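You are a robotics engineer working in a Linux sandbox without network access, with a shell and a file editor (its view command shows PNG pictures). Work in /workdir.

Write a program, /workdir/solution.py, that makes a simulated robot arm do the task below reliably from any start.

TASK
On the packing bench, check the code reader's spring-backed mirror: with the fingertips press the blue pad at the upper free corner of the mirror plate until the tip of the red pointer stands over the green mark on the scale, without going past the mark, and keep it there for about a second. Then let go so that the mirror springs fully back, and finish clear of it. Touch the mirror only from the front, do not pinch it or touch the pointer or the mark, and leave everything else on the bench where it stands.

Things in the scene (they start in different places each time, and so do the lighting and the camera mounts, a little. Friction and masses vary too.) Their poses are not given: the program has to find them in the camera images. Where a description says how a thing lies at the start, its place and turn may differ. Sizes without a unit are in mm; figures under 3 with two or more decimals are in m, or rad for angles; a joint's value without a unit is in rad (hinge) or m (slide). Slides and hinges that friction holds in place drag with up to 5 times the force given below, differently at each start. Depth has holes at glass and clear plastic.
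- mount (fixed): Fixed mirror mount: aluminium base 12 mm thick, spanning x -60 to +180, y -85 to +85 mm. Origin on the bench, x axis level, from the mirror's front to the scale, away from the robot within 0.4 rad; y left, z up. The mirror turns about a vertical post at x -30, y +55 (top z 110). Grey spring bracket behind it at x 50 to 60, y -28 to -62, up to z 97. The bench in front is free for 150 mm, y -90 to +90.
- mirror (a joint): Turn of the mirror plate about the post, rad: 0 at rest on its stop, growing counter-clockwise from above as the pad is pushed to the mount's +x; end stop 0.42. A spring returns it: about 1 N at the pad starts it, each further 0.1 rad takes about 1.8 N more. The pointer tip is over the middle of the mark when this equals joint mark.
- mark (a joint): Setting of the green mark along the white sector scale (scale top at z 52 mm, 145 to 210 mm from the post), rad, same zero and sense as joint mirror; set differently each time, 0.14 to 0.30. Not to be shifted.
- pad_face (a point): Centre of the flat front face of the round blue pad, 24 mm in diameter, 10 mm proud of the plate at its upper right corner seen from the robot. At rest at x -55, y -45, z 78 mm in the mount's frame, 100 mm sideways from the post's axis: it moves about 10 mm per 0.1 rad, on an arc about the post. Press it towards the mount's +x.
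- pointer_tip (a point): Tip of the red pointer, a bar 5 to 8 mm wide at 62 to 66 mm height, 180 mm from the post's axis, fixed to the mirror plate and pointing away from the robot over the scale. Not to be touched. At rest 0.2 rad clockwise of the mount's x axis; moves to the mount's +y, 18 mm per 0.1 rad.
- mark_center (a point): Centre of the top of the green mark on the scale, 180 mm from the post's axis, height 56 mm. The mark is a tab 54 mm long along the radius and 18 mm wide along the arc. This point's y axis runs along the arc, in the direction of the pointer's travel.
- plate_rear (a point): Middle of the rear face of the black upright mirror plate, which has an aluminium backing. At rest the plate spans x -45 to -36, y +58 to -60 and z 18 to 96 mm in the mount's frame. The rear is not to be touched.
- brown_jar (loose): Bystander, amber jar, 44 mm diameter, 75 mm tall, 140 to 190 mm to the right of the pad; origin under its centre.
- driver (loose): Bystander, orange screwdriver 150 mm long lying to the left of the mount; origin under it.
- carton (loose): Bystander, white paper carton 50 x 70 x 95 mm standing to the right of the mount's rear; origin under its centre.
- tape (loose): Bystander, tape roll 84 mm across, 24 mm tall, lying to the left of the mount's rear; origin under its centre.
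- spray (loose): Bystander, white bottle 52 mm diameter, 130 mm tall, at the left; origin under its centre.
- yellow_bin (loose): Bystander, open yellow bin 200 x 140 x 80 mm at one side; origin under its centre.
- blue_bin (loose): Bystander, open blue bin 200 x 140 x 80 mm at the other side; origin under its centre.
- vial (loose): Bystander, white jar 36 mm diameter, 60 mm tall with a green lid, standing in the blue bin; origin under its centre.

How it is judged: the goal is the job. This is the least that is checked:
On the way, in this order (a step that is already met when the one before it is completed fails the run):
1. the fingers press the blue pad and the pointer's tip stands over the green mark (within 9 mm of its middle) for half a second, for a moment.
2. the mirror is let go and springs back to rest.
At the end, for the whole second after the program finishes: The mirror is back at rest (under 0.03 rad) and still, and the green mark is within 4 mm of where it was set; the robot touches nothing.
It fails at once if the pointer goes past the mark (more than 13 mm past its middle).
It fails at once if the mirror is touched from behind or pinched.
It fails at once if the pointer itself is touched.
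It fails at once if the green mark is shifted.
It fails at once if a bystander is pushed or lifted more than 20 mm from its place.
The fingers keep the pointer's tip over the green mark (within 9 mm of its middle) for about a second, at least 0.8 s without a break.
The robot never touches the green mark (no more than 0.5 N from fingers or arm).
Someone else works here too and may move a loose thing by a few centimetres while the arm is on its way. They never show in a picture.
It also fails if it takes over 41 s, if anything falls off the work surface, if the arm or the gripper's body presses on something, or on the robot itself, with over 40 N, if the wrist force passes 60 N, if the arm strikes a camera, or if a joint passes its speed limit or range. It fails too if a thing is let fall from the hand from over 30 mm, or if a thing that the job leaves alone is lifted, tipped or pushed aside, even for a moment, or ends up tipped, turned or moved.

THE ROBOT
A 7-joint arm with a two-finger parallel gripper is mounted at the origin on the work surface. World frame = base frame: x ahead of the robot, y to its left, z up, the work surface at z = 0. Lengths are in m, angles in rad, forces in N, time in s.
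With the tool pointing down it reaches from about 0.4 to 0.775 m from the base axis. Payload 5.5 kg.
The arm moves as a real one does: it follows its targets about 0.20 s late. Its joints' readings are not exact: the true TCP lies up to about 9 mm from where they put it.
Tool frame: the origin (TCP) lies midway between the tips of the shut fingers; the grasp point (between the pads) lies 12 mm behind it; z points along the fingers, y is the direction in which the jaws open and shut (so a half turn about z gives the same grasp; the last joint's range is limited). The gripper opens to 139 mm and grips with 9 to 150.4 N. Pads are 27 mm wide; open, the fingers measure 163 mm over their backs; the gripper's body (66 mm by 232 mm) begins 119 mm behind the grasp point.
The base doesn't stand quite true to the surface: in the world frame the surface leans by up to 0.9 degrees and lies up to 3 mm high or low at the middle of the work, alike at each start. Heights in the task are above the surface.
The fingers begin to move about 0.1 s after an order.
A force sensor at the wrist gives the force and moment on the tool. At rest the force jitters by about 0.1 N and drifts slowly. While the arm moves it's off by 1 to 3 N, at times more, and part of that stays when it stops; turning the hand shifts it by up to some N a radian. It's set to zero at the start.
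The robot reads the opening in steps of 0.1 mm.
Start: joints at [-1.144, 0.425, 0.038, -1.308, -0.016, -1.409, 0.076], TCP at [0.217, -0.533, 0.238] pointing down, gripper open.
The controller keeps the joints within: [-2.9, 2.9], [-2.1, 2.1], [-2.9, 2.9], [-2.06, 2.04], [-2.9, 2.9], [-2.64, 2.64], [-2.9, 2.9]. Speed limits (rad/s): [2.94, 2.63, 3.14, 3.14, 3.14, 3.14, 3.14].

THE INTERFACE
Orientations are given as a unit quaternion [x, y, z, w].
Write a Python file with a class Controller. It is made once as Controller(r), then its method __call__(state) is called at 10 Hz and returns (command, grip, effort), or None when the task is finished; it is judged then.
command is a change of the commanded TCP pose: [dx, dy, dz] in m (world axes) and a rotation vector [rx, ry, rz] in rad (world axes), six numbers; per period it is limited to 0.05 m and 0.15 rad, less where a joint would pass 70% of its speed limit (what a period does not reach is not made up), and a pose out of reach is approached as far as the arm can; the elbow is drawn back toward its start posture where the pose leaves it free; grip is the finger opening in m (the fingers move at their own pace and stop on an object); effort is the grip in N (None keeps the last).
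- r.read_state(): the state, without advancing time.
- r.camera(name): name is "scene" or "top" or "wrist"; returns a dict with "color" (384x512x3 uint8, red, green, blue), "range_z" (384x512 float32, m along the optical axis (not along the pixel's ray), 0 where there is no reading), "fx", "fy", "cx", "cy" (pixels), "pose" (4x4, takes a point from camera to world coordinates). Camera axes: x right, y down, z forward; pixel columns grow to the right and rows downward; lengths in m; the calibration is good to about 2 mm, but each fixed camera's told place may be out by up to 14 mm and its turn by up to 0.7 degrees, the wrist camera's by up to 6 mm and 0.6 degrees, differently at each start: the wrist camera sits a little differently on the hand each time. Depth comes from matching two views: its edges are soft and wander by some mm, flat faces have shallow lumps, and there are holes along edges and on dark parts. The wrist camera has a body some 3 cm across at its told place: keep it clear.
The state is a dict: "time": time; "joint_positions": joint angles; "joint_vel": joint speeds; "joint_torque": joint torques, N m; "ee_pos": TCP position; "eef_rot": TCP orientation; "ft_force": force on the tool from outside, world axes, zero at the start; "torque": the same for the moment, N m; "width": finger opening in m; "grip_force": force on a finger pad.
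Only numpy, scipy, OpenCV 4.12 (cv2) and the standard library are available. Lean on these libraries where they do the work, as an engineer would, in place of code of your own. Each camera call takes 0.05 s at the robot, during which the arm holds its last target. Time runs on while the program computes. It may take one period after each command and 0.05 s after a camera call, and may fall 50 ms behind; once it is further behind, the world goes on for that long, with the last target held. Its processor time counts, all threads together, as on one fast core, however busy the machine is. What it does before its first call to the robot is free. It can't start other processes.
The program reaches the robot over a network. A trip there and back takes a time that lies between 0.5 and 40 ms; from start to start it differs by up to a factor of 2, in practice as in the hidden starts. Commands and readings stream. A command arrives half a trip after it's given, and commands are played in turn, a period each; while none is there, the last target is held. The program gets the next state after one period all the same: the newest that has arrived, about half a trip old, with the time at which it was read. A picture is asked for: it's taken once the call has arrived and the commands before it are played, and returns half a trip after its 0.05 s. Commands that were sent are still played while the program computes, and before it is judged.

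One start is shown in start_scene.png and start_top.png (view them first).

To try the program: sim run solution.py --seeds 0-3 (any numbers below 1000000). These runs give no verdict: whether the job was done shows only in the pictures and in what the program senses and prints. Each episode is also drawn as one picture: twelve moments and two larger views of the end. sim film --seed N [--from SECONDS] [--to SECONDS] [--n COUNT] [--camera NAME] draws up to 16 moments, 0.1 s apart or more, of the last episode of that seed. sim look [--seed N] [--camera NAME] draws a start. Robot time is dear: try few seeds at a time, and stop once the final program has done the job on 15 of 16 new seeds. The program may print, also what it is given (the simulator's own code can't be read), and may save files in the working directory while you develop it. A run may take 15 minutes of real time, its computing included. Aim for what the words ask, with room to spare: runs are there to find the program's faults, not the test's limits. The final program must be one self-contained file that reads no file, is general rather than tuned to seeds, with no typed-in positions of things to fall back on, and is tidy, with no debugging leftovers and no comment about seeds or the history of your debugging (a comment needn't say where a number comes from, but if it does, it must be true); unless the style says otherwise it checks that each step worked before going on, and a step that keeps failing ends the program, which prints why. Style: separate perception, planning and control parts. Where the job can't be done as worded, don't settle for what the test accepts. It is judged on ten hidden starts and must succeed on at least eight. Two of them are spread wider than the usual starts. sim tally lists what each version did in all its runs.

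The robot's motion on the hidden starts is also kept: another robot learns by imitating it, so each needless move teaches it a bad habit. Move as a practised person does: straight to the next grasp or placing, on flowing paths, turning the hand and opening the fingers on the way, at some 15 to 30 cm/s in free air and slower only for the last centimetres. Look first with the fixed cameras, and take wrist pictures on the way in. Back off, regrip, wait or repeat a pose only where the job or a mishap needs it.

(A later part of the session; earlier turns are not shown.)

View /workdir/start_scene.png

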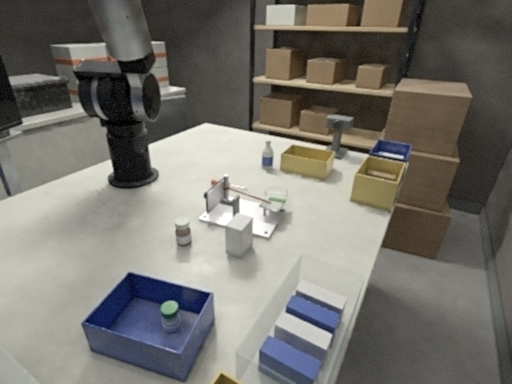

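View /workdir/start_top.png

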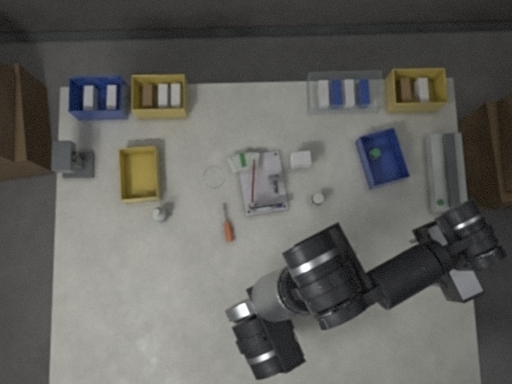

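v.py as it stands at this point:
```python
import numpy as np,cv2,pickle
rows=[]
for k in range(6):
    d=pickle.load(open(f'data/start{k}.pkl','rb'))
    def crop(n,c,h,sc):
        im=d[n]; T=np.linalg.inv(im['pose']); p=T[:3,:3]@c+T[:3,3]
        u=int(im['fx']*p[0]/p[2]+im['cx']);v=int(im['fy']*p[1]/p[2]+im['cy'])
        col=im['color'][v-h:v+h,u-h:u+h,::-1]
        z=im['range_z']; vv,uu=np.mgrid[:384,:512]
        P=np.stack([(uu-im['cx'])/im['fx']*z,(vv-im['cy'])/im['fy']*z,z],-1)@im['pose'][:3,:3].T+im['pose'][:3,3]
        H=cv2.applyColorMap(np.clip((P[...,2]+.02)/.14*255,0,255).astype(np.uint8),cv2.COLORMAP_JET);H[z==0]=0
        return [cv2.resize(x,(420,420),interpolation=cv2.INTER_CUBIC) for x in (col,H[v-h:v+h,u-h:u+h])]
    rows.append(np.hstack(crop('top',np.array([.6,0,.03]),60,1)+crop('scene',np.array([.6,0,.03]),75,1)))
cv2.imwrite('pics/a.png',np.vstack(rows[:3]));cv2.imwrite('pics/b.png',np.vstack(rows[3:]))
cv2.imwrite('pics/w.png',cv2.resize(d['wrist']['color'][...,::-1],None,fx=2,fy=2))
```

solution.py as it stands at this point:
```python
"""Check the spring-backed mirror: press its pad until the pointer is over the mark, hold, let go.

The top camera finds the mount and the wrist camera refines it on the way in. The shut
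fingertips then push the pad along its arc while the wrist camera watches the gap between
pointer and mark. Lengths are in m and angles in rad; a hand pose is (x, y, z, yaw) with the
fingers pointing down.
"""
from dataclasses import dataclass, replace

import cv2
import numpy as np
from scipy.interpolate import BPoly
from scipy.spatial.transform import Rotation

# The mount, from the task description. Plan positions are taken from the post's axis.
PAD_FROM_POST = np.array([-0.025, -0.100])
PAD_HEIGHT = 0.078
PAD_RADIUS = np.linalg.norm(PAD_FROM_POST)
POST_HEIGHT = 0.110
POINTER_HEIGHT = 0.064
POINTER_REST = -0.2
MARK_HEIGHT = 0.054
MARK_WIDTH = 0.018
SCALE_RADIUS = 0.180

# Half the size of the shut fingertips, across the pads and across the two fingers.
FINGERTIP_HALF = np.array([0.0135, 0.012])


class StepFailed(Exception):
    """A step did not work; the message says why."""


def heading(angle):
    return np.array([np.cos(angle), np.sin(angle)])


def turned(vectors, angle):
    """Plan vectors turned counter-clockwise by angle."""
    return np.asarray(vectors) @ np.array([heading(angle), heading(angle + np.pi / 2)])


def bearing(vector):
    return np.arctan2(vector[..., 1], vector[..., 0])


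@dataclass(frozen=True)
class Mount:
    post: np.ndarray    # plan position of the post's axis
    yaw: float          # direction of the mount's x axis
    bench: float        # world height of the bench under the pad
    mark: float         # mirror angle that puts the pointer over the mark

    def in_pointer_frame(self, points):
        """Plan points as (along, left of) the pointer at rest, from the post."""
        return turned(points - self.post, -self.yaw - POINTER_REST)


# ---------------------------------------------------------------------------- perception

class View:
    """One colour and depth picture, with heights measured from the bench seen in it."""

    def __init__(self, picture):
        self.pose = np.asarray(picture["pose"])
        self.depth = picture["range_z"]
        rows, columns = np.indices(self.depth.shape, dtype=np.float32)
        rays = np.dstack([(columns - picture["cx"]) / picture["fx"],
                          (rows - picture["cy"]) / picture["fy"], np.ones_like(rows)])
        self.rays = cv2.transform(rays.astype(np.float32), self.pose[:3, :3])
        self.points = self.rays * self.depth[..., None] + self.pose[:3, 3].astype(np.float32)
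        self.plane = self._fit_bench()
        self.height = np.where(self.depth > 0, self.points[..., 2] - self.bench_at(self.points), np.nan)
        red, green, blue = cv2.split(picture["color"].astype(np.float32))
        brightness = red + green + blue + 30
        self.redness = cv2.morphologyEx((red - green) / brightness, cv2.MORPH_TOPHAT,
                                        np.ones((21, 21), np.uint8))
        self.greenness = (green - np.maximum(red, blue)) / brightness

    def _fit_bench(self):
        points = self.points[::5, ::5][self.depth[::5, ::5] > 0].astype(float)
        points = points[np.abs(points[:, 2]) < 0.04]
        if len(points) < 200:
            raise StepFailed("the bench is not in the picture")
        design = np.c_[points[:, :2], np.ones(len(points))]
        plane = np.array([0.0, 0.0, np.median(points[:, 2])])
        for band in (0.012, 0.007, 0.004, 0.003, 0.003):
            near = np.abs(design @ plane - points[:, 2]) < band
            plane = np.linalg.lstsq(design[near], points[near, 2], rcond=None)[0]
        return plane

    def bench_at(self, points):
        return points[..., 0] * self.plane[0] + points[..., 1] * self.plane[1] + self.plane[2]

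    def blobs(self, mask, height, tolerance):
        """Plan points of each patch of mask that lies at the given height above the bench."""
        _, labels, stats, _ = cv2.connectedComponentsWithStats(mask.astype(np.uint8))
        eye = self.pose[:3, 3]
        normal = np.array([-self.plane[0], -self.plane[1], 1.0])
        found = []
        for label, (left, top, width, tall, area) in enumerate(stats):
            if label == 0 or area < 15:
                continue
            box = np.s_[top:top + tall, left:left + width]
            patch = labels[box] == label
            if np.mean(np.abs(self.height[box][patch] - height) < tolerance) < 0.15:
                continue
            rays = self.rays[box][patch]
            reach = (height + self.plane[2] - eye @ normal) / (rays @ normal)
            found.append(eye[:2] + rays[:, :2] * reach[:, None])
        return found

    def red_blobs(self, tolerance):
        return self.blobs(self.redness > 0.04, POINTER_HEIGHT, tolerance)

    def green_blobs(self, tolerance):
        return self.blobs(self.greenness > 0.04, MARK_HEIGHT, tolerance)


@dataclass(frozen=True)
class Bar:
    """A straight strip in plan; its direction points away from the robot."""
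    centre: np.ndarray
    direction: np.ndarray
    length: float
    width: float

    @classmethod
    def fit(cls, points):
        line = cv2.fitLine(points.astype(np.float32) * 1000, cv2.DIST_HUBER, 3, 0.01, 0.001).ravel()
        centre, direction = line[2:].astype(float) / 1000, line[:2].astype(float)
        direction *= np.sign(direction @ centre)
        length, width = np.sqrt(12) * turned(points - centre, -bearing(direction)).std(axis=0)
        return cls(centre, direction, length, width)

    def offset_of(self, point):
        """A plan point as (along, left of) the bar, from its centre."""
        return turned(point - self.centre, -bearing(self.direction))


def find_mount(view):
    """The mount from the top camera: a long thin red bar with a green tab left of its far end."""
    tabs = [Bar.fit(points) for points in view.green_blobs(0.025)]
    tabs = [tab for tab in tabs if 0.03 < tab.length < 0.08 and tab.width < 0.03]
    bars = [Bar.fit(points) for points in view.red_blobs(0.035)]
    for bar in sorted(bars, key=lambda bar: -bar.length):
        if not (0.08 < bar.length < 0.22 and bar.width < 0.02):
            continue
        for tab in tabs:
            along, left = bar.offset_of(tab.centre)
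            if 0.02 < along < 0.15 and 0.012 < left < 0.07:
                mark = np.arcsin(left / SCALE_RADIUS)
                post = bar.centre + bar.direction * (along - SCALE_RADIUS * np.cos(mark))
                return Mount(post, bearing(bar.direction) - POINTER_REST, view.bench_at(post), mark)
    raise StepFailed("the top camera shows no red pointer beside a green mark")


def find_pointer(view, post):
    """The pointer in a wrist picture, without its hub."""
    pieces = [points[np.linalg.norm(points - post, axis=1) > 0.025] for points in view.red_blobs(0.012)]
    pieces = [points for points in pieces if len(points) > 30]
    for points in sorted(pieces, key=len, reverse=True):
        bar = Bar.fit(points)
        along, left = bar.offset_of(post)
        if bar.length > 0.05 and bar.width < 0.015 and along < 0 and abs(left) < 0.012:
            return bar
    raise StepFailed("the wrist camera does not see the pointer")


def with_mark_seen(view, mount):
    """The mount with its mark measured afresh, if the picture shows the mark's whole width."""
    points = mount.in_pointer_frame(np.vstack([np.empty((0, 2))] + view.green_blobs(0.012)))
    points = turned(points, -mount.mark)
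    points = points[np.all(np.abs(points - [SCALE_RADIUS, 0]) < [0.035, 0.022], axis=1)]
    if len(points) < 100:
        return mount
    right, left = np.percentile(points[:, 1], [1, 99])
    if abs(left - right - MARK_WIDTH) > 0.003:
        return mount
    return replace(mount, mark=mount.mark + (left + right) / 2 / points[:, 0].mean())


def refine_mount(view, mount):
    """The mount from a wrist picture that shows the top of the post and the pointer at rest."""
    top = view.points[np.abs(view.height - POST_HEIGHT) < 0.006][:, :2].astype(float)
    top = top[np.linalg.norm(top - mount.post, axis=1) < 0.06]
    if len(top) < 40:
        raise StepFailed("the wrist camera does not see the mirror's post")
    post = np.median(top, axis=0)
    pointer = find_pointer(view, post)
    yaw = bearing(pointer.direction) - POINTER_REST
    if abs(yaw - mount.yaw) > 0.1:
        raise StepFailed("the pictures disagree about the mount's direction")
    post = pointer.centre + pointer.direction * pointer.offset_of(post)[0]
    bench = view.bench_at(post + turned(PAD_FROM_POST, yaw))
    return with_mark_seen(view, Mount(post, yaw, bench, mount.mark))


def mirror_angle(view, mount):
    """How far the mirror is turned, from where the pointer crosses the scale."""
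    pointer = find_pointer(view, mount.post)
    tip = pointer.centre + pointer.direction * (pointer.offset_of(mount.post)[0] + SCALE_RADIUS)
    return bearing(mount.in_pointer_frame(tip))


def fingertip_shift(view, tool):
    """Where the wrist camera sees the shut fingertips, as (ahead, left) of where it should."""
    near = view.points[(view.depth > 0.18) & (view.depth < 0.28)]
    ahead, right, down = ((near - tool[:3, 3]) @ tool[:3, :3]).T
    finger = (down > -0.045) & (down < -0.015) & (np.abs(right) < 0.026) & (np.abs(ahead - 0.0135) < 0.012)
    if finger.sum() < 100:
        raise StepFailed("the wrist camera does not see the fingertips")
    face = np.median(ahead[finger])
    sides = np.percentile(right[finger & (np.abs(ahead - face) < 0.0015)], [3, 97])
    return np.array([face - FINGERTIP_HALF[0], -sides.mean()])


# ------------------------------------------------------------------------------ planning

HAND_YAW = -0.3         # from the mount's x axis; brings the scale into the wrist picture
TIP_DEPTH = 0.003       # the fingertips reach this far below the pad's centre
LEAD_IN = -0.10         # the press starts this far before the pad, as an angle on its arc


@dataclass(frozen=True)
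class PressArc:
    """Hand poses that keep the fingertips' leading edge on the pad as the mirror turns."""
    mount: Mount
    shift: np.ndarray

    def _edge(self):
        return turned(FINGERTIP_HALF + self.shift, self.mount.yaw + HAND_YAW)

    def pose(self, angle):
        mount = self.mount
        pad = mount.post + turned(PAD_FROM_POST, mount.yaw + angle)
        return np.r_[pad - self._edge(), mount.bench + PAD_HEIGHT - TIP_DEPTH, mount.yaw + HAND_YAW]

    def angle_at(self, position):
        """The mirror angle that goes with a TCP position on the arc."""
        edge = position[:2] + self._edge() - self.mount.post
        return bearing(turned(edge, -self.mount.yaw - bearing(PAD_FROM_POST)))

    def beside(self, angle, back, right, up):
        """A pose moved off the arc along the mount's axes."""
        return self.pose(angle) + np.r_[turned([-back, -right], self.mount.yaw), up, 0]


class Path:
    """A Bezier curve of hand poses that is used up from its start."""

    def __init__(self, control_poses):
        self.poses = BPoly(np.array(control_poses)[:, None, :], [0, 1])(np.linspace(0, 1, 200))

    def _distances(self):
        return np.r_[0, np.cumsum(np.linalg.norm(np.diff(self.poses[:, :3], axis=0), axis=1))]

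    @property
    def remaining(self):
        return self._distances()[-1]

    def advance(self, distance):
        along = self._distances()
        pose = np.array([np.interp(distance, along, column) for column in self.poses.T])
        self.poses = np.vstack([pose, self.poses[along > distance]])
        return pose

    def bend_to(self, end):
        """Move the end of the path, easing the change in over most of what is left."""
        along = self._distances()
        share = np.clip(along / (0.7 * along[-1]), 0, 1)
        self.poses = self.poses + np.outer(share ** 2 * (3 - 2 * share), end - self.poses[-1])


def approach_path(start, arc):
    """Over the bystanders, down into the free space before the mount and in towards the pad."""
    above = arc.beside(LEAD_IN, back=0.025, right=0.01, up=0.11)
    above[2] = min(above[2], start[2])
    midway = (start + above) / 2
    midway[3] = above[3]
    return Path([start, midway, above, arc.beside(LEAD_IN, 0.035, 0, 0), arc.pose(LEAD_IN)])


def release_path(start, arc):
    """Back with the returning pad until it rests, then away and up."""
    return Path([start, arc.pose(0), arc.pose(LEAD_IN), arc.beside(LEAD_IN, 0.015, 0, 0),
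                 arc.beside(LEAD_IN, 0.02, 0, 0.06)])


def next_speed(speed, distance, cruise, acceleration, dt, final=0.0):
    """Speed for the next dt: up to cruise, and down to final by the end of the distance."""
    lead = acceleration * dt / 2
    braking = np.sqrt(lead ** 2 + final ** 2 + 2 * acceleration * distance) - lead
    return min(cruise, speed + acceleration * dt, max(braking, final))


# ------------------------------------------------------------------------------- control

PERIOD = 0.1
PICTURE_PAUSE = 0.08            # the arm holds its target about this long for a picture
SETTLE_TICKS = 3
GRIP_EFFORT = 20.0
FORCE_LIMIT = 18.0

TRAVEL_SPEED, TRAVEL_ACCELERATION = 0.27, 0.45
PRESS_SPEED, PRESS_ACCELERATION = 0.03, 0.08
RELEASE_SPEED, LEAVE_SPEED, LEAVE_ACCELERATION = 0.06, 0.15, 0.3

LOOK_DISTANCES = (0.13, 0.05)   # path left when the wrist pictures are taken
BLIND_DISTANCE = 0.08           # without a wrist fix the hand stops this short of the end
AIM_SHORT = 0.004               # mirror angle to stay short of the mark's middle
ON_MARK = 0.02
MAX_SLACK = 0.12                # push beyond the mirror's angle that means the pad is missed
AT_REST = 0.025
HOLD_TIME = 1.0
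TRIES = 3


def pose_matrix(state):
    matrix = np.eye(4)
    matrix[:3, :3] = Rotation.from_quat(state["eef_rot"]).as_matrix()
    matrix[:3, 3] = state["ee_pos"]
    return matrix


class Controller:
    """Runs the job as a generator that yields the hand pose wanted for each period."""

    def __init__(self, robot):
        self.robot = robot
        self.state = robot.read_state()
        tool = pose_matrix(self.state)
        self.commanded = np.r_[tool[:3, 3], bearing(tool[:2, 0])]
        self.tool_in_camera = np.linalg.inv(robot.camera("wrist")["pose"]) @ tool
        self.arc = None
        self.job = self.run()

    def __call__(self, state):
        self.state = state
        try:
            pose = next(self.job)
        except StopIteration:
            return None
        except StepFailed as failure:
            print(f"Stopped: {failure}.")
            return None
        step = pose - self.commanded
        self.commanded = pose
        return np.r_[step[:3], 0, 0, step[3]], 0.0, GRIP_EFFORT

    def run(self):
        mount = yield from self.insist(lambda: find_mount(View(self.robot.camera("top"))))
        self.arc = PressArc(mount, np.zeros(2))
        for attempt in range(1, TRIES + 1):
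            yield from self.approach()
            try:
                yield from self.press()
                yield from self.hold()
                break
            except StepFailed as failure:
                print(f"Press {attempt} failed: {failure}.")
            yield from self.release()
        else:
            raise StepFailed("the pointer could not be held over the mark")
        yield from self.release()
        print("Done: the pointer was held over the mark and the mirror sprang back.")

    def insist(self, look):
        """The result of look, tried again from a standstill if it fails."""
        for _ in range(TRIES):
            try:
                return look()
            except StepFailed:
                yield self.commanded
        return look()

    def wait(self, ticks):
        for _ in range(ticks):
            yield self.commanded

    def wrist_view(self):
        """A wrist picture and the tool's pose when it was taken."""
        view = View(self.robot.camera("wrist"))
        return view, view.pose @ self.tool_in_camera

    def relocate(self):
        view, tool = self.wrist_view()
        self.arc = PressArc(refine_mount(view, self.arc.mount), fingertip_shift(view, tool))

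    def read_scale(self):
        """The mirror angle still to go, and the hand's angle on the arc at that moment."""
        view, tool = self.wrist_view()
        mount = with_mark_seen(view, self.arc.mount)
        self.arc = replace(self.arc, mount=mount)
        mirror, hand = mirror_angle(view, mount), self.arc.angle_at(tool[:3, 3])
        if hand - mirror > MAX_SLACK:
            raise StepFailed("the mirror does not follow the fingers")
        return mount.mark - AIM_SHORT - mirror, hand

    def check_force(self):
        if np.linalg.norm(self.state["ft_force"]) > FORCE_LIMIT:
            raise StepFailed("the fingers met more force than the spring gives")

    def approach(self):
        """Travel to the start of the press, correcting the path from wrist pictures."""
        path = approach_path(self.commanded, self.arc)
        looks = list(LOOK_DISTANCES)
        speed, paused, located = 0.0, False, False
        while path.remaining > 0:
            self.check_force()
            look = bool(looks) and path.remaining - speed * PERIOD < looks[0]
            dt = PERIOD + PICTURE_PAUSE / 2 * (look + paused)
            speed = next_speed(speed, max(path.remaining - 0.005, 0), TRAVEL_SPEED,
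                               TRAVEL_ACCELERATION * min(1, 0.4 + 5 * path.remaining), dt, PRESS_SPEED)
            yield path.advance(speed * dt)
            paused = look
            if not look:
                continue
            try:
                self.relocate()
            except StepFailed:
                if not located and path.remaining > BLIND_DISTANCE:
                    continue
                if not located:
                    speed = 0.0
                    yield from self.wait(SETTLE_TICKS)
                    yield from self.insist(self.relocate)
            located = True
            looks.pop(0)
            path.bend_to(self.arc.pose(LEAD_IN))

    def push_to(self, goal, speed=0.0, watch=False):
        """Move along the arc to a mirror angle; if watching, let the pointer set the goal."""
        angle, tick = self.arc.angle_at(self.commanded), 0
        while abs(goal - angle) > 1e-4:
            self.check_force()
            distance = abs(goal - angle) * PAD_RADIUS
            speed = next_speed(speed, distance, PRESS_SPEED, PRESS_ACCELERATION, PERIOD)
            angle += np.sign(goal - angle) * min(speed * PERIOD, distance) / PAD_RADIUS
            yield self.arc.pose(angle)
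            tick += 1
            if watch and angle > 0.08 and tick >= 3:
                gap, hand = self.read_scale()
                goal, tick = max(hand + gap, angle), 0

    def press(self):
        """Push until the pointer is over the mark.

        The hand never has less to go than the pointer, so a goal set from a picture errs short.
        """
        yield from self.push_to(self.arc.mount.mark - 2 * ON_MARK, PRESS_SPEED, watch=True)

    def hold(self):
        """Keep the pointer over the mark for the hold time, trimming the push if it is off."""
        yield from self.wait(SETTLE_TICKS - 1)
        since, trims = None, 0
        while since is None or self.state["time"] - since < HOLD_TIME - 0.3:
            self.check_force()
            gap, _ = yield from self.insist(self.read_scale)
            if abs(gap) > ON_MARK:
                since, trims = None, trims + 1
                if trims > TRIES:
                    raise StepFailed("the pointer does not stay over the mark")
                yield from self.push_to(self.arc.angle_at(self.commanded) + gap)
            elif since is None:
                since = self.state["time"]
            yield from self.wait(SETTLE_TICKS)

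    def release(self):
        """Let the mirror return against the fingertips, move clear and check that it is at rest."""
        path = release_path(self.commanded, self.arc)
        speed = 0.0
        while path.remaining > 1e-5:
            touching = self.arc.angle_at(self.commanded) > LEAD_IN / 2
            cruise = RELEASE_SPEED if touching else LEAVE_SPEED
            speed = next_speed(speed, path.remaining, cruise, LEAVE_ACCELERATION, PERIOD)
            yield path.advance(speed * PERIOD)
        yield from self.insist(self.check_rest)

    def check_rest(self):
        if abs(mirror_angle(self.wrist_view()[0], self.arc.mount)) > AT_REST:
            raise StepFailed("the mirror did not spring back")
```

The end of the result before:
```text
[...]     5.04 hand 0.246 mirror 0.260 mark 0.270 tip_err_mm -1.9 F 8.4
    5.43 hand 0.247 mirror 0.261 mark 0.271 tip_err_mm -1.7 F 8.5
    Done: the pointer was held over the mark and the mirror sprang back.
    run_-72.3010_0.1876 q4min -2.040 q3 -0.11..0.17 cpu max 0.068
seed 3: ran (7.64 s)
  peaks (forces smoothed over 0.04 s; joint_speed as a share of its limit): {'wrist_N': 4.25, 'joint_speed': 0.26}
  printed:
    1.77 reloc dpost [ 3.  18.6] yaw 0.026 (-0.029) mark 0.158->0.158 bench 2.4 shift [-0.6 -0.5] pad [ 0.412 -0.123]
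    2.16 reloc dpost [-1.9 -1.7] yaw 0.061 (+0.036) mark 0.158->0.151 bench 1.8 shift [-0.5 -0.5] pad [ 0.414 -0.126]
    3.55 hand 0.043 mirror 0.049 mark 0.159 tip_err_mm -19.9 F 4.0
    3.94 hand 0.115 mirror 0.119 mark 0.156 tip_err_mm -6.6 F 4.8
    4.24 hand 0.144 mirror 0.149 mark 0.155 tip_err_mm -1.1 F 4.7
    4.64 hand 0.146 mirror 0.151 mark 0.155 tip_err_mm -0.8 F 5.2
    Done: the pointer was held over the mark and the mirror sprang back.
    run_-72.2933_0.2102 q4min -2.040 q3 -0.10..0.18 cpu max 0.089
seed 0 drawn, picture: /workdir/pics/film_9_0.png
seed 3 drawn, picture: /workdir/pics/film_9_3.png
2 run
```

```bash
cd /workdir; cat > v4.py <<'E'
import sys,numpy as np,cv2,pickle,glob
from solution import *
np.set_printoptions(precision=3,suppress=True,linewidth=170)
f=glob.glob(f'data/run_*{sys.argv[1]}*.pkl')[-1]
log,pics,a=pickle.load(open(f,'rb'))
arc=PressArc(Mount(a['post'],a['yaw'],a['bench'],a['mark']),a['shift'])
if len(sys.argv)>2:
  for p,s in zip(log,log[1:]):
    rel=lambda x:np.r_[turned(x[:2]-arc.pose(0)[:2],-a['yaw']),x[2]-a['bench']]*1000
    print(f"{s['time']:.2f}",rel(s['ee_pos']).round(1),rel(s['cmd']).round(1),f"v {np.linalg.norm(s['ee_pos']-p['ee_pos'])/(s['time']-p['time']):.3f}",s['ft_force'].round(1),s['joint_positions'][2:4],round(s['cpu'],3))
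w=[p[2]['color'][:250,:,::-1] for p in pics[2:] if p[0]=='wrist']
while len(w)%3:w.append(w[0]*0)
cv2.imwrite('pics/a.png',cv2.resize(np.vstack([np.hstack(w[i:i+3]) for i in range(0,len(w),3)]),None,fx=1.3,fy=1.3))
E
python3 v4.py 0.2102 1; cp pics/a.png pics/b.png; python3 v4.py 0.1876
```

View /workdir/pics/a.png

View /workdir/pics/b.png

View /workdir/pics/film_9_0.png

```text
0.27 [-221.8 -394.   236.7] [-215.9 -382.   235.1] v 0.000 [-0.   0.1 -0.1] [ 0.038 -1.308] 0.0
0.37 [-221.8 -393.7  236.8] [-209.9 -370.   233.6] v 0.003 [-0.3 -0.4 -0.1] [ 0.038 -1.309] 0.001
0.47 [-220.8 -390.6  235.9] [-202.  -353.9  231.5] v 0.034 [-0.8 -1.9 -0.2] [ 0.039 -1.319] 0.0
0.57 [-217.4 -383.6  234.7] [-192.1 -333.9  228.8] v 0.079 [-0.8 -0.2  0.3] [ 0.042 -1.34 ] 0.0
0.67 [-211.7 -372.8  233.6] [-180.2 -309.9  225.3] v 0.122 [-0.2 -0.2  0. ] [ 0.047 -1.37 ] 0.0
0.77 [-204.3 -358.4  232. ] [-168.4 -285.9  221.6] v 0.163 [-1.1 -1.  -0.9] [ 0.053 -1.41 ] 0.0
0.87 [-194.9 -340.   229.7] [-156.7 -261.9  217.5] v 0.207 [ 0.7  0.7 -0.8] [ 0.06  -1.458] 0.001
0.97 [-183.8 -318.2  226.9] [-145.  -238.   212.9] v 0.246 [-1.1  0.6 -0.9] [ 0.069 -1.511] 0.0
1.07 [-172.  -295.   223.9] [-133.4 -214.2  207.8] v 0.263 [-0.1  0.6 -0.8] [ 0.077 -1.564] 0.0
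1.17 [-160.2 -271.3  220.2] [-121.9 -190.5  202. ] v 0.267 [-0.2  1.  -0.2] [ 0.086 -1.616] 0.0
1.27 [-148.6 -247.6  215.9] [-110.6 -166.9  195.3] v 0.268 [-0.5  0.1  0.4] [ 0.095 -1.664] 0.0
1.37 [-137.1 -223.9  210.9] [ -99.4 -143.6  187.6] v 0.267 [-1.3 -0.6  2.2] [ 0.104 -1.71 ] 0.0
1.47 [-125.7 -200.4  205.3] [ -88.4 -120.6  178.7] v 0.268 [ 0.2 -0.2 -0.1] [ 0.113 -1.754] 0.0
1.57 [-114.2 -176.8  198.9] [-77.6 -98.1 168.3] v 0.270 [-0.9 -1.2  0.5] [ 0.123 -1.795] 0.0
1.67 [-102.9 -153.5  191.5] [-63.1 -68.2 150.5] v 0.269 [-1.5  0.4  0.8] [ 0.133 -1.834] 0.0
1.77 [ -91.7 -130.5  183. ] [-50.9 -38.2 130.9] v 0.270 [-0.7 -0.2  1.3] [ 0.144 -1.871] 0.064
1.96 [-69.6 -84.5 161. ] [-43.9 -20.4 117.8] v 0.290 [ 1.4  2.1 -1.6] [ 0.168 -1.941] 0.0
2.06 [-62.  -69.1 152.3] [-35.7  -4.  101.5] v 0.193 [-2.7 -1.6  1.8] [ 0.174 -1.966] 0.0
2.16 [-53.3 -49.3 139.5] [-27.2   0.8  87.6] v 0.251 [-1.5  0.2 -0.1] [ 0.175 -1.996] 0.04
2.35 [-39.  -14.1 113. ] [-22.    1.8  81.1] v 0.241 [ 0.3  2.9 -1.6] [ 0.135 -2.032] 0.0
2.45 [-34.5  -5.4 103.9] [-17.6   2.7  77.3] v 0.134 [-1.9  0.5  0.6] [ 0.117 -2.039] 0.0
2.55 [-28.3  -1.2  95.1] [-14.2   2.9  75.7] v 0.116 [-1.1  0.2  0.6] [ 0.101 -2.04 ] 0.0
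2.65 [-24.6   1.6  85.8] [-11.3   3.   75.1] v 0.103 [-0.4  1.1 -1.9] [ 0.091 -2.039] 0.0
2.75 [-20.6   2.4  79.7] [-9.9  3.  75. ] v 0.073 [-0.6  0.3 -0.8] [ 0.083 -2.033] 0.0
2.85 [-16.6   2.4  76.9] [-7.  2. 75.] v 0.049 [-0.4  0.1 -0.5] [ 0.076 -2.026] 0.0
2.95 [-13.2   2.4  76. ] [-4.2  1.1 75. ] v 0.036 [-1.   0.1 -0.7] [ 0.069 -2.019] 0.0
3.05 [-10.4   2.3  75.8] [-1.3  0.3 75. ] v 0.028 [-1.4  0.  -0.3] [ 0.062 -2.012] 0.0
3.15 [-7.   1.6 75.7] [ 1.6 -0.4 75. ] v 0.035 [-1.   0.3 -0.1] [ 0.055 -2.004] 0.0
3.25 [-4.5  1.  75.5] [ 4.6 -1.  75. ] v 0.026 [-0.9  0.  -0.4] [ 0.049 -1.995] 0.0
3.35 [-2.   0.3 75.2] [ 7.4 -1.6 75. ] v 0.026 [-1.2 -0.  -0.4] [ 0.043 -1.985] 0.0
3.45 [ 0.5 -0.2 75. ] [ 9.5 -1.9 75. ] v 0.025 [-3.   0.6  1. ] [ 0.038 -1.976] 0.0
3.55 [ 3.1 -0.8 75. ] [12.1 -2.3 75. ] v 0.027 [-3.3  1.2  1.8] [ 0.033 -1.967] 0.039
3.74 [ 7.8 -1.7 74.8] [14.  -2.5 75. ] v 0.025 [-3.3  0.7  2.6] [ 0.024 -1.953] 0.0
3.84 [ 9.  -1.9 74.9] [15.  -2.6 75. ] v 0.013 [-4.   0.6  1. ] [ 0.022 -1.948] 0.0
3.94 [10.8 -2.1 75.1] [15.  -2.6 75. ] v 0.018 [-4.3  1.  -1.8] [ 0.018 -1.943] 0.038
4.14 [14.  -2.5 74.8] [15.  -2.6 75. ] v 0.016 [-4.3  0.9  2.1] [ 0.011 -1.933] 0.0
4.24 [14.5 -2.5 74.9] [15.  -2.6 75. ] v 0.006 [-4.4  1.   1.3] [ 0.008 -1.931] 0.037
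4.44 [14.7 -2.6 75. ] [15.  -2.6 75. ] v 0.001 [-4.8  1.1 -0.8] [ 0.001 -1.928] 0.0
4.54 [14.8 -2.6 75. ] [15.  -2.6 75. ] v 0.001 [-4.9  1.2 -0.7] [-0.002 -1.927] 0.0
4.64 [14.8 -2.6 75. ] [15.  -2.6 75. ] v 0.000 [-4.9  1.3 -1.2] [-0.005 -1.926] 0.035
4.83 [14.9 -2.6 75. ] [15.  -2.6 75. ] v 0.000 [-4.8  1.4 -0.6] [-0.013 -1.924] 0.0
4.93 [14.9 -2.6 75. ] [15.  -2.6 75. ] v 0.001 [-4.8  1.2 -0.8] [-0.016 -1.923] 0.0
5.03 [14.9 -2.6 75. ] [12.1 -2.1 75. ] v 0.000 [-4.7  1.5 -1.4] [-0.019 -1.923] 0.0
5.13 [14.9 -2.6 75. ] [ 6.2 -0.9 75. ] v 0.000 [-4.7  1.4 -1.1] [-0.023 -1.922] 0.001
5.23 [14.5 -2.6 75. ] [ 0.3  0.2 75.3] v 0.004 [-4.4  1.2 -0.8] [-0.027 -1.921] 0.0
5.33 [12.  -2.3 74.5] [-5.5  1.2 76.4] v 0.026 [-3.  -0.   2.9] [-0.033 -1.925] 0.001
5.43 [ 7.3 -1.6 74.3] [-13.3   2.2  80.6] v 0.048 [-2.4 -1.   1.3] [-0.04  -1.935] 0.0
5.53 [ 1.9 -0.4 75.1] [-20.3   2.7  90.3] v 0.055 [-1.8  0.1 -1.4] [-0.048 -1.948] 0.001
5.63 [-3.6  0.8 76.7] [-25.2   2.9 104.4] v 0.059 [-0.7  0.3 -0.3] [-0.056 -1.96 ] 0.0
5.73 [-10.    1.5  80.5] [-27.6   3.  116.4] v 0.074 [-1.   0.3 -0.3] [-0.066 -1.97 ] 0.0
5.83 [-17.3   2.3  88.6] [-28.9   3.  125.5] v 0.109 [-1.3  0.3 -1.4] [-0.076 -1.974] 0.0
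5.93 [-23.1   3.  100.1] [-29.6   3.  131.7] v 0.129 [-1.7  1.2 -0. ] [-0.083 -1.971] 0.0
6.03 [-25.4   3.2 112.4] [-29.8   3.  134.9] v 0.125 [-1.5  0.   0.4] [-0.088 -1.962] 0.001
6.13 [-27.    3.  122.1] [-29.9   3.  135. ] v 0.099 [-0.8 -0.5  0.5] [-0.092 -1.951] 0.001
6.23 [-28.4   3.  128.6] [-29.9   3.  135. ] v 0.067 [-1.8  0.1  0.3] [-0.095 -1.942] 0.045
```

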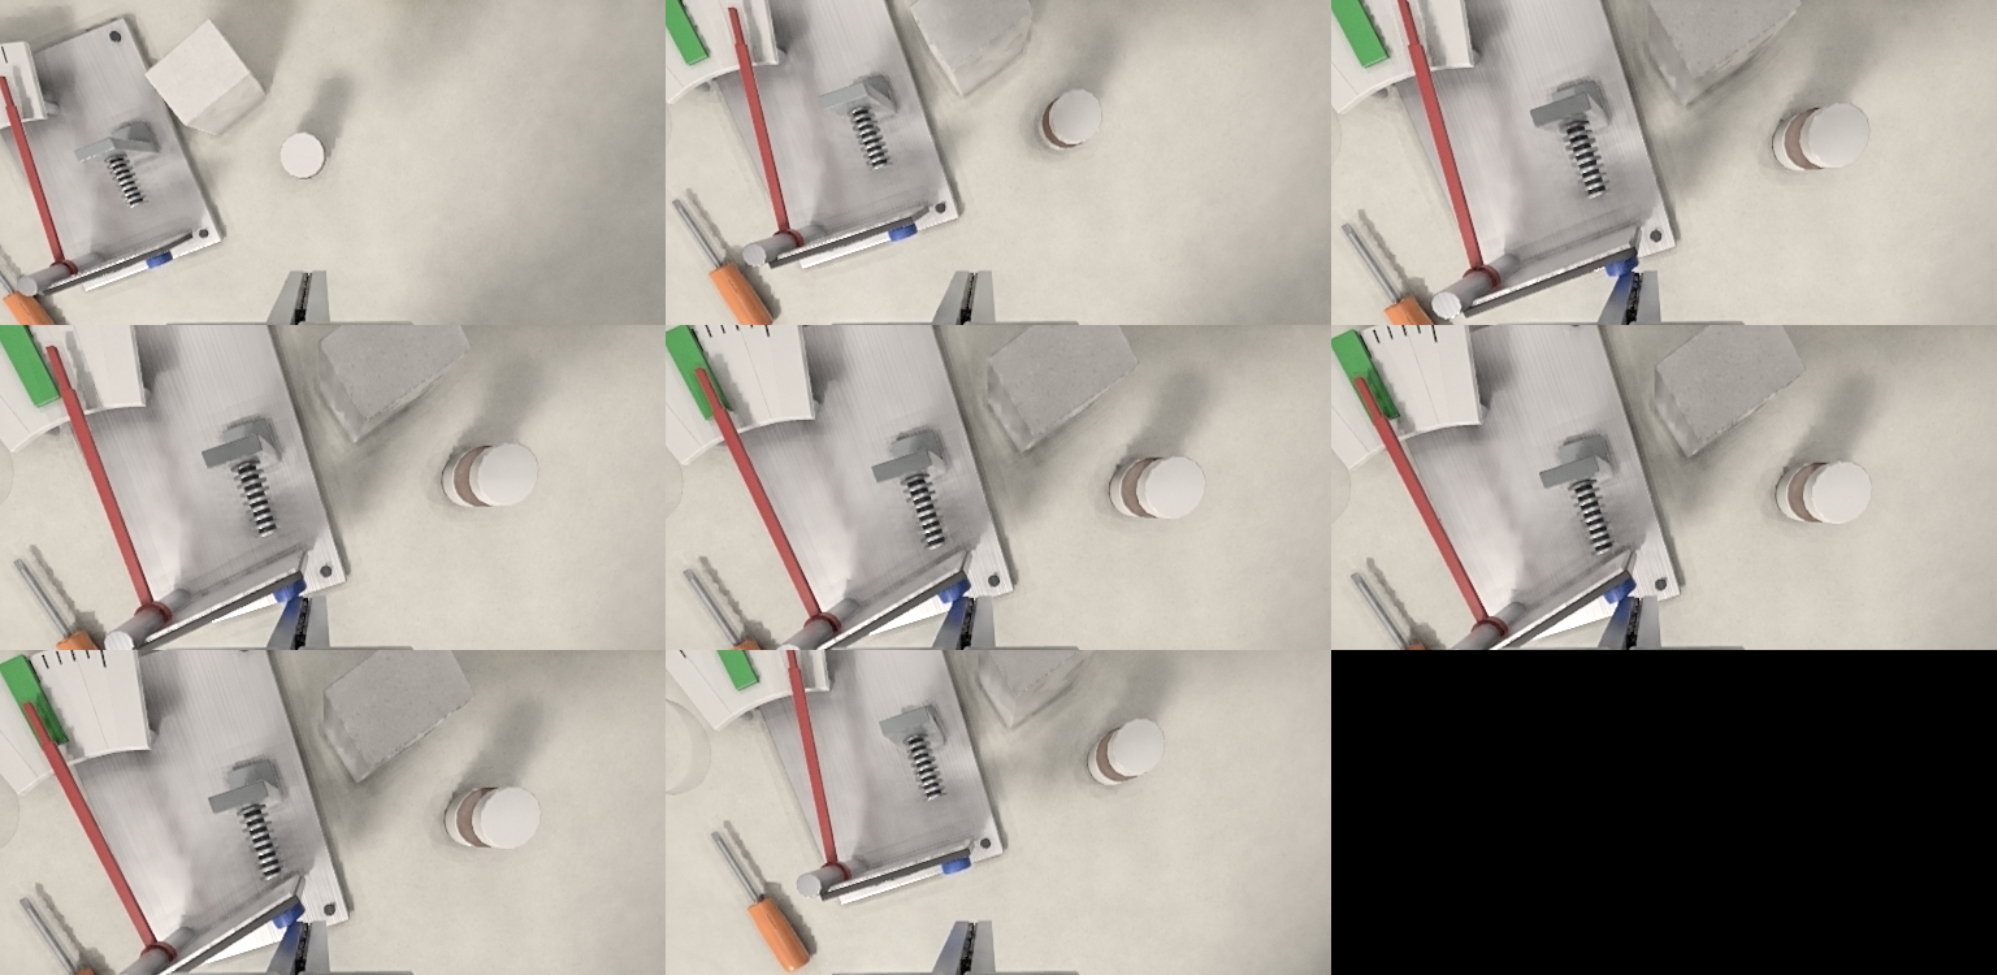

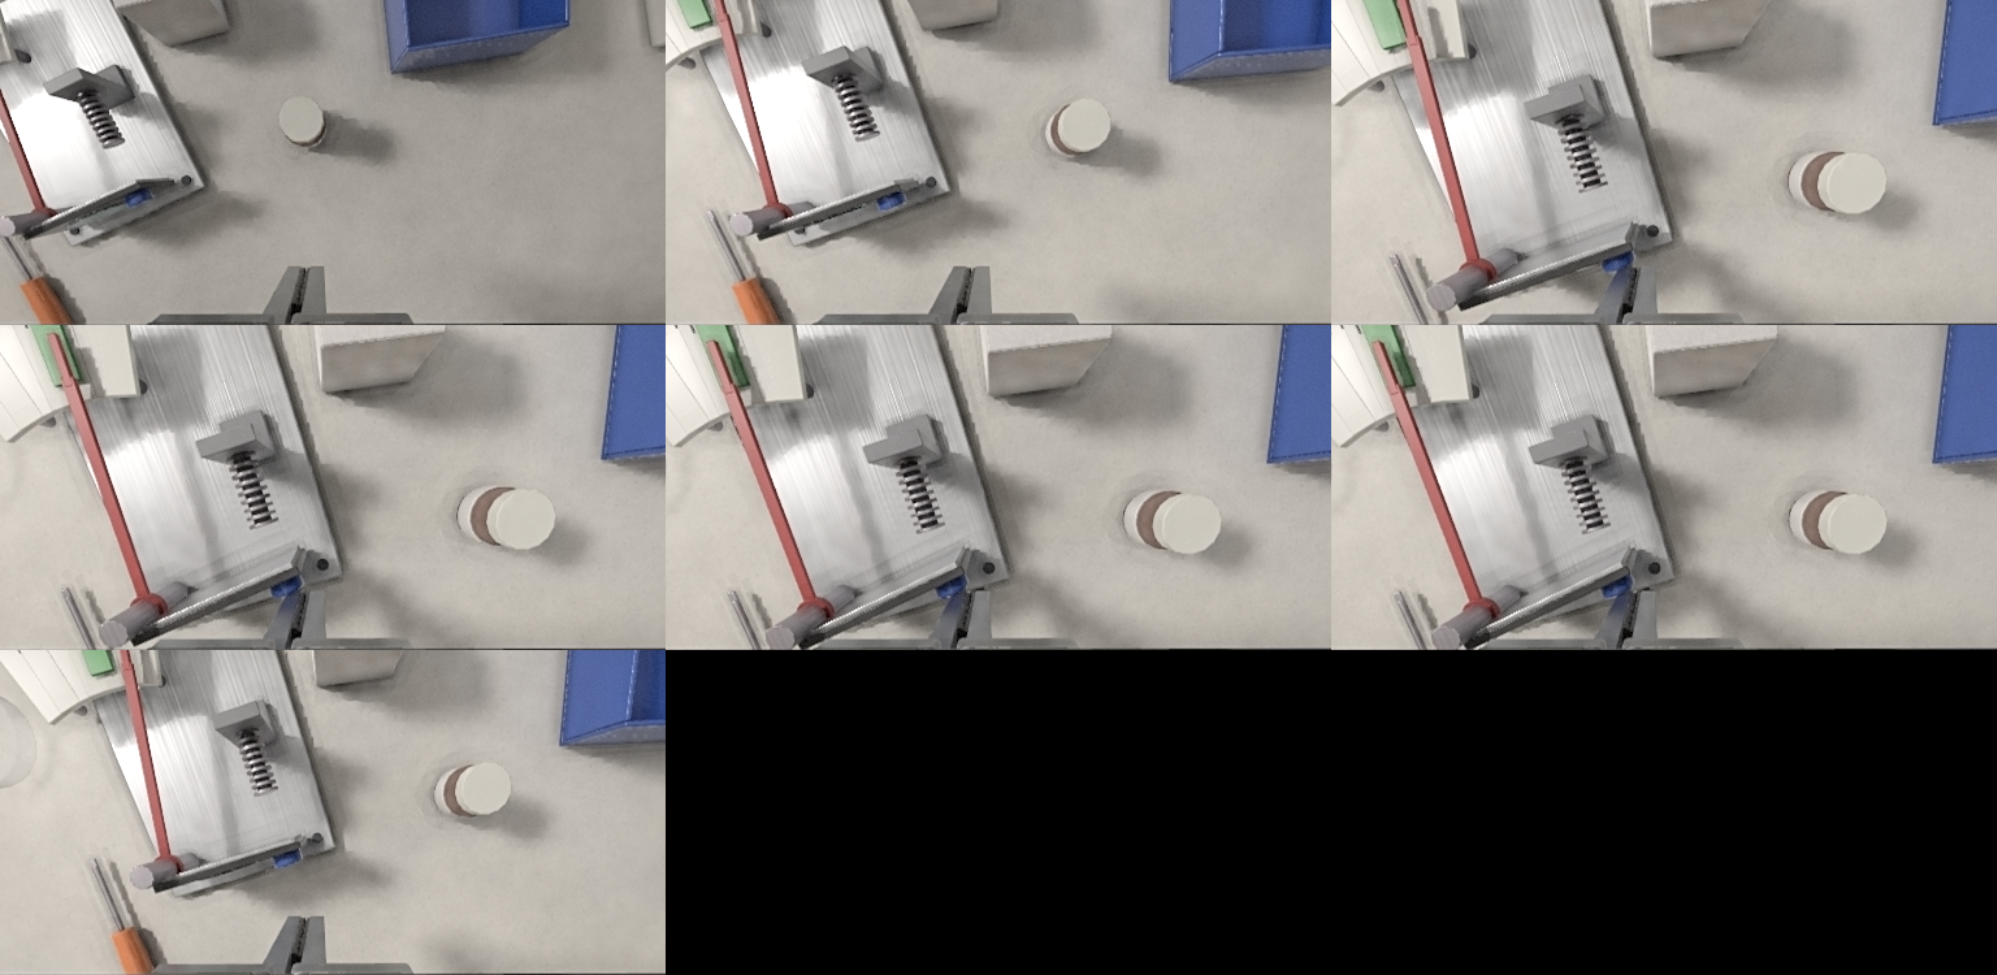

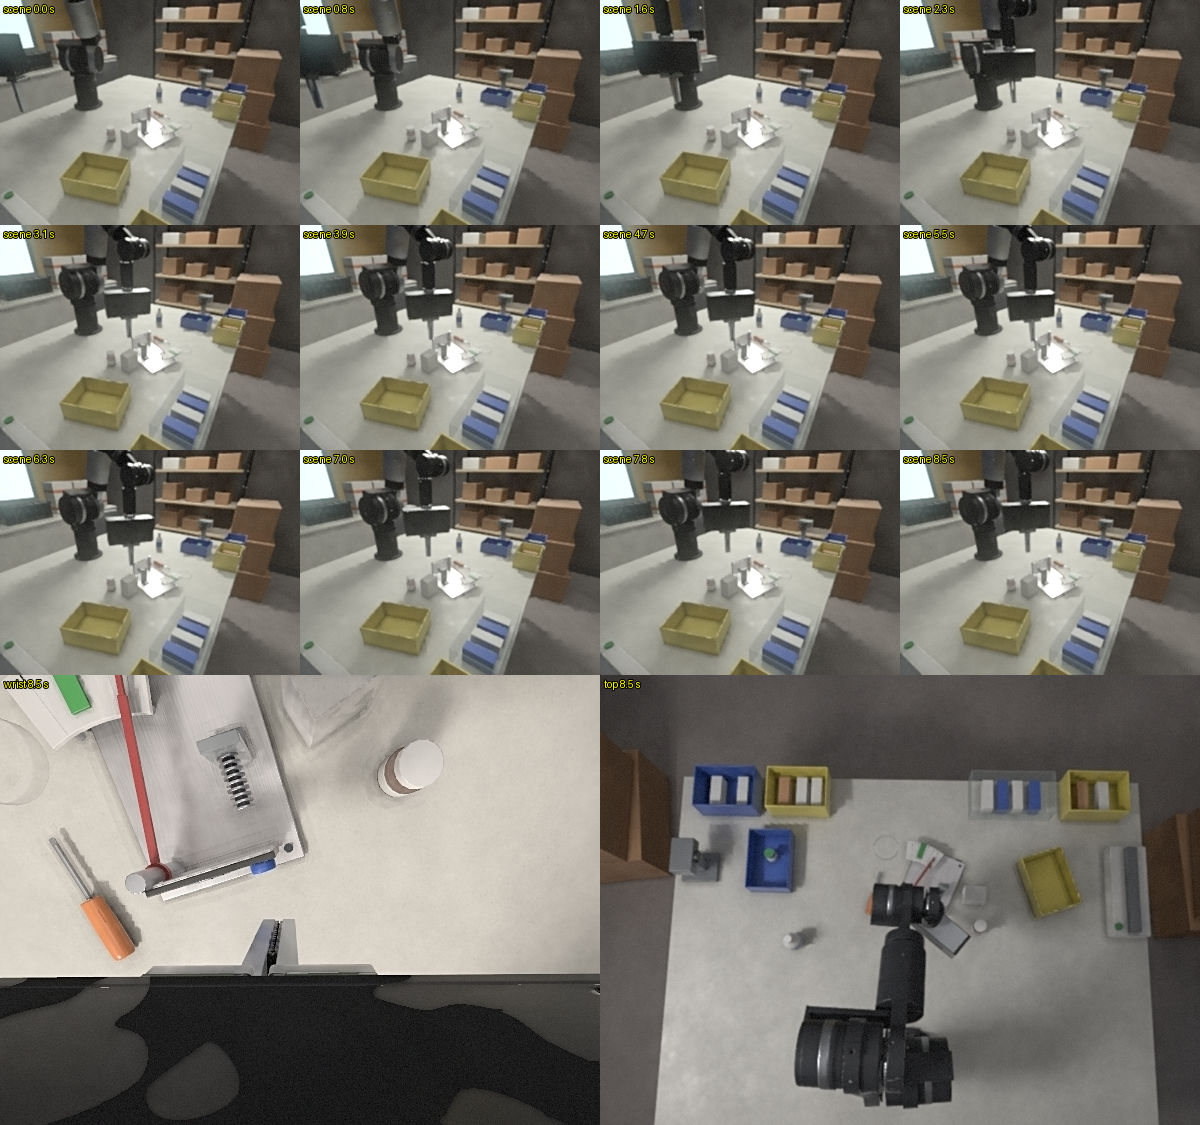

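```bash
cd /workdir; python3 - <<'E'
s=open('solution.py').read()
def rep(a,b):
    global s
    assert s.count(a)==1,a
    s=s.replace(a,b)
rep('''        red, green, blue = cv2.split(picture["color"].astype(np.float32))
''','''        red, green, blue = cv2.split(self._balanced(picture["color"]))
''')
rep('''    def bench_at(self''','''    def _balanced(self, color):
        """The colours with the light's tint taken out, so that the bench is grey."""
        bench = np.median(color[::5, ::5][np.abs(self.height[::5, ::5]) < 0.005], axis=0) + 1
        return cv2.transform(color.astype(np.float32), np.diag(bench.mean() / bench))

    def bench_at(self''')
rep('''"""The mount from the top camera: a long thin red bar with a green tab left of its far end."""''','''"""The mount from a fixed camera: a long thin red bar with a green tab left of its far end."""''')
rep("view.bench_at(post), mark)","0.0, mark)")
rep("the top camera shows no red","the fixed cameras show no red")
rep("The top camera finds","A fixed camera finds")
rep('''lambda: find_mount(View(self.robot.camera("top"))))''','''self.survey)''')
rep('''    def wrist_view(self):''','''    def survey(self):
        try:
            return find_mount(View(self.robot.camera("top")))
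        except StepFailed:
            return find_mount(View(self.robot.camera("scene")))

    def wrist_view(self):''')
rep("up=0.11)","up=0.125)")
rep("(0.13, 0.05) ","(0.12, 0.05) ")
rep("BLIND_DISTANCE = 0.08 ","BLIND_DISTANCE = 0.08 ")
rep("gap, hand = self.read_scale()","gap, hand = yield from self.insist(self.read_scale)")
rep("if watch and angle > 0.08 and tick >= 3:","if watch and angle > WATCH_FROM and tick >= WATCH_TICKS:")
a=s.index("    def press(self):"); b=s.index("    def release(self):")
s=s[:a]+'''    def press(self):
        """Push until the pointer stands over the mark, trimming the push if it stops off it.

        The hand never has less to go than the pointer, so a goal set from a picture errs short.
        """
        yield from self.push_to(self.arc.mount.mark - 2 * ON_MARK, PRESS_SPEED, watch=True)
        for _ in range(TRIES):
            yield from self.wait(SETTLE_TICKS)
            gap, _ = yield from self.insist(self.read_scale)
            if abs(gap) < ON_MARK:
                return
            yield from self.push_to(self.arc.angle_at(self.commanded) + gap)
        raise StepFailed("the pointer does not settle over the mark")

    def hold(self):
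        """Stay still, then check that the pointer is still over the mark."""
        yield from self.wait(HOLD_TICKS)
        gap, _ = yield from self.insist(self.read_scale)
        if abs(gap) > 1.5 * ON_MARK:
            raise StepFailed("the pointer did not stay over the mark")

'''+s[b:]
rep("HOLD_TIME = 1.0\n","HOLD_TICKS = 7                  # about a second with the two pictures and the arm's lag\n")
rep("AIM_SHORT =","WATCH_FROM = 0.08               # mirror angle from which the press is watched\nWATCH_TICKS = 3                 # periods between pictures during the press\nAIM_SHORT =")
rep("ON_MARK = 0.02\n","ON_MARK = 0.02                  # mirror angle within which the pointer is over the mark\n")
rep("AT_REST = 0.025\n","AT_REST = 0.025                 # mirror angle under which it has sprung back\n")
rep('''        for _ in range(ticks):
''','''        for _ in range(ticks):
            self.check_force()
''')
rep('''            speed = next_speed(speed, max(path.remaining - 0.005, 0), TRAVEL_SPEED,
                               TRAVEL_ACCELERATION * min(1, 0.4 + 5 * path.remaining), dt, PRESS_SPEED)
''','''            speed = approach_speed(speed, path.remaining, dt)
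''')
rep('''

# ------------------------------------------------------------------------------- control
''','''

def approach_speed(speed, distance, dt):
    """Speed on the approach, braking ever more gently to run into the press without a stop."""
    acceleration = TRAVEL_ACCELERATION * np.interp(distance, [0, 0.12], [0.4, 1])
    return next_speed(speed, max(distance - 0.005, 0), TRAVEL_SPEED, acceleration, dt, PRESS_SPEED)


# ------------------------------------------------------------------------------- control
''')
blk='''TRAVEL_SPEED, TRAVEL_ACCELERATION = 0.27, 0.45
PRESS_SPEED, PRESS_ACCELERATION = 0.03, 0.08
RELEASE_SPEED, LEAVE_SPEED, LEAVE_ACCELERATION = 0.06, 0.15, 0.3
'''
rep(blk+"\n","")
rep("as an angle on its arc\n","as an angle on its arc\n\n"+blk)
rep('''                print(f"Press {attempt} failed: {failure}.")
            yield from self.release()
''','''                print(f"Press {attempt} failed: {failure}.")
                yield from self.release()
''')
open('solution.py','w').write(s)
E
cat > stress.py <<'E'
from solution import *
import pickle,glob
np.set_printoptions(precision=4,suppress=True,linewidth=150)
rng=np.random.default_rng(0)
def variants(p):
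    for g,t,n,veil in [(1,(1,1,1),0,0),(.5,(1,1,1),2,0),(1.5,(1,1,1),0,0),(1,(1.15,1,.85),2,0),(1,(.88,1.06,1),2,0),(1,(.88,.95,1.15),2,0),(.7,(1,1,1),2,50)]:
        q=dict(p); q['color']=np.clip(p['color']*g*np.array(t)+veil+rng.normal(0,1,p['color'].shape)*n,0,255).astype(np.uint8); yield q
def tr(f):
    try: return f()
    except StepFailed as e: return None
for k in range(6):
    d=pickle.load(open(f'data/start{k}.pkl','rb'))
    ref=find_mount(View(d['top']))
    for n in('top','scene'):
        ms=[tr(lambda:find_mount(View(q))) for q in variants(d[n])]
        print(k,n,[m and (int(np.linalg.norm(m.post-ref.post)*1e3),round(float(m.yaw-ref.yaw),2),round(float(m.mark-ref.mark),2)) for m in ms])
for f in sorted(glob.glob('data/run_*')):
    log,pics,a=pickle.load(open(f,'rb')); m=Mount(a['post'],a['yaw'],a['bench'],a['mark'])
    p=pics[-2][2]
    print(f,[tr(lambda:round(float(mirror_angle(View(q),m)-with_mark_seen(View(q),m).mark)*180,1)) for q in variants(p)])
E
python3 stress.py; cat solution.py devtail.py > dev.py; sim run dev.py --seeds 100-103
```

```text
0 top [(0, 0.0, 0.0), None, (1, -0.0, -0.0), None, None, None, (0, 0.0, 0.0)]
0 scene [None, None, None, None, None, None, None]
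1 top [(0, 0.0, 0.0), None, (0, 0.0, -0.0), None, None, None, (0, 0.01, -0.01)]
1 scene [None, None, None, None, None, None, None]
2 top [(0, 0.0, 0.0), None, (0, -0.0, 0.0), None, None, None, (0, -0.0, -0.0)]
2 scene [None, None, None, None, None, None, None]
3 top [(0, 0.0, 0.0), None, (1, 0.01, -0.0), None, None, None, (1, -0.01, -0.0)]
3 scene [None, None, None, None, None, None, None]
4 top [(0, 0.0, 0.0), None, (0, 0.0, -0.0), (1, 0.0, -0.0), None, None, (1, 0.0, 0.0)]
4 scene [None, None, None, None, None, None, None]
5 top [(0, 0.0, 0.0), None, (0, -0.0, 0.0), None, None, None, None]
5 scene [None, None, None, None, None, None, None]
data/run_-72.2933_0.2102.pkl [-0.7, None, -1.7, -0.5, -0.7, -0.5, -0.9]
data/run_-72.3010_0.1876.pkl [-1.6, -1.7, -1.6, -1.7, -1.6, -1.5, -1.7]
seed 100: ran (9.33 s)
  peaks (forces smoothed over 0.04 s; joint_speed as a share of its limit): {'wrist_N': 6.95, 'joint_speed': 0.4}
  printed:
    2.57 reloc dpost [ 5.6 36.2] yaw -0.396 (-0.043) mark 0.308->0.308 bench 0.4 shift [-4.2  0.2] pad [0.41  0.118]
    2.96 reloc dpost [-2.5 -0.5] yaw -0.378 (+0.018) mark 0.308->0.308 bench 0.3 shift [-4.1 -0.2] pad [0.409 0.116]
    4.35 hand 0.044 mirror 0.061 mark 0.292 tip_err_mm -41.6 F 3.5
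    4.74 hand 0.131 mirror 0.150 mark 0.293 tip_err_mm -25.8 F 4.4
    5.14 hand 0.216 mirror 0.237 mark 0.295 tip_err_mm -10.3 F 6.2
    5.64 hand 0.265 mirror 0.288 mark 0.295 tip_err_mm -1.2 F 6.5
    6.43 hand 0.266 mirror 0.289 mark 0.295 tip_err_mm -1.0 F 6.7
    Done: the pointer was held over the mark and the mirror sprang back.
    run_-72.2991_0.1979 q4min -2.047 q3 -0.12..0.14 cpu max 0.114
seed 101: ran (8.24 s)
  peaks (forces smoothed over 0.04 s; joint_speed as a share of its limit): {'wrist_N': 5.03, 'joint_speed': 0.18}
  printed:
    2.07 reloc dpost [-11.2  15. ] yaw 0.074 (-0.010) mark 0.190->0.190 bench 1.4 shift [-3.3 -1. ] pad [ 0.476 -0.098]
    2.36 reloc dpost [0.3 0.2] yaw 0.074 (-0.000) mark 0.190->0.190 bench 1.3 shift [-3.3 -1.1] pad [ 0.476 -0.098]
    3.75 hand 0.044 mirror 0.051 mark 0.192 tip_err_mm -25.4 F 4.5
    4.14 hand 0.128 mirror 0.137 mark 0.193 tip_err_mm -10.2 F 5.8
    4.74 hand 0.178 mirror 0.187 mark 0.192 tip_err_mm -0.9 F 6.1
    5.54 hand 0.180 mirror 0.189 mark 0.192 tip_err_mm -0.5 F 6.2
    Done: the pointer was held over the mark and the mirror sprang back.
    run_-72.2912_0.1985 q4min -1.932 q3 -0.03..0.22 cpu max 0.110
seed 102: ran (8.97 s)
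  peaks (forces smoothed over 0.04 s; joint_speed as a share of its limit): {'wrist_N': 5.77, 'joint_speed': 0.2}
  printed:
    2.46 reloc dpost [-13.8  -5.6] yaw -0.163 (-0.007) mark 0.252->0.252 bench -4.7 shift [2.5 0.3] pad [0.457 0.031]
    2.74 reloc dpost [-0.2  0.8] yaw -0.164 (-0.001) mark 0.252->0.252 bench -4.6 shift [2.3 0.3] pad [0.457 0.032]
    4.13 hand 0.045 mirror 0.053 mark 0.256 tip_err_mm -36.5 F 2.3
    4.52 hand 0.131 mirror 0.137 mark 0.257 tip_err_mm -21.4 F 4.0
    4.91 hand 0.211 mirror 0.217 mark 0.256 tip_err_mm -7.0 F 5.2
    5.39 hand 0.241 mirror 0.247 mark 0.256 tip_err_mm -1.5 F 5.6
    6.18 hand 0.241 mirror 0.247 mark 0.256 tip_err_mm -1.5 F 5.5
    Done: the pointer was held over the mark and the mirror sprang back.
    run_-72.2940_0.2151 q4min -2.020 q3 -0.05..0.26 cpu max 0.090
seed 103: ran (8.93 s)
  peaks (forces smoothed over 0.04 s; joint_speed as a share of its limit): {'wrist_N': 7.04, 'joint_speed': 0.19}
  printed:
    2.35 reloc dpost [-14.5 -24. ] yaw 0.281 (-0.013) mark 0.287->0.287 bench -0.8 shift [-3.3 -3.1] pad [ 0.472 -0.022]
    2.63 reloc dpost [-1.1  0.4] yaw 0.280 (-0.001) mark 0.287->0.276 bench -0.8 shift [-3.2 -3.1] pad [ 0.471 -0.021]
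    3.92 hand 0.044 mirror 0.047 mark 0.282 tip_err_mm -42.2 F 3.7
    4.30 hand 0.130 mirror 0.134 mark 0.282 tip_err_mm -26.6 F 4.9
    4.68 hand 0.217 mirror 0.218 mark 0.283 tip_err_mm -11.7 F 6.3
    5.27 hand 0.271 mirror 0.274 mark 0.283 tip_err_mm -1.6 F 7.4
    6.05 hand 0.272 mirror 0.274 mark 0.283 tip_err_mm -1.6 F 7.0
    Done: the pointer was held over the mark and the mirror sprang back.
    run_-72.3030_0.1885 q4min -1.982 q3 -0.05..0.27 cpu max 0.097
seed 100 drawn, picture: /workdir/pics/film_13_100.png
seed 101 drawn, picture: /workdir/pics/film_13_101.png
seed 102 drawn, picture: /workdir/pics/film_13_102.png
seed 103 drawn, picture: /workdir/pics/film_13_103.png
4 run
```

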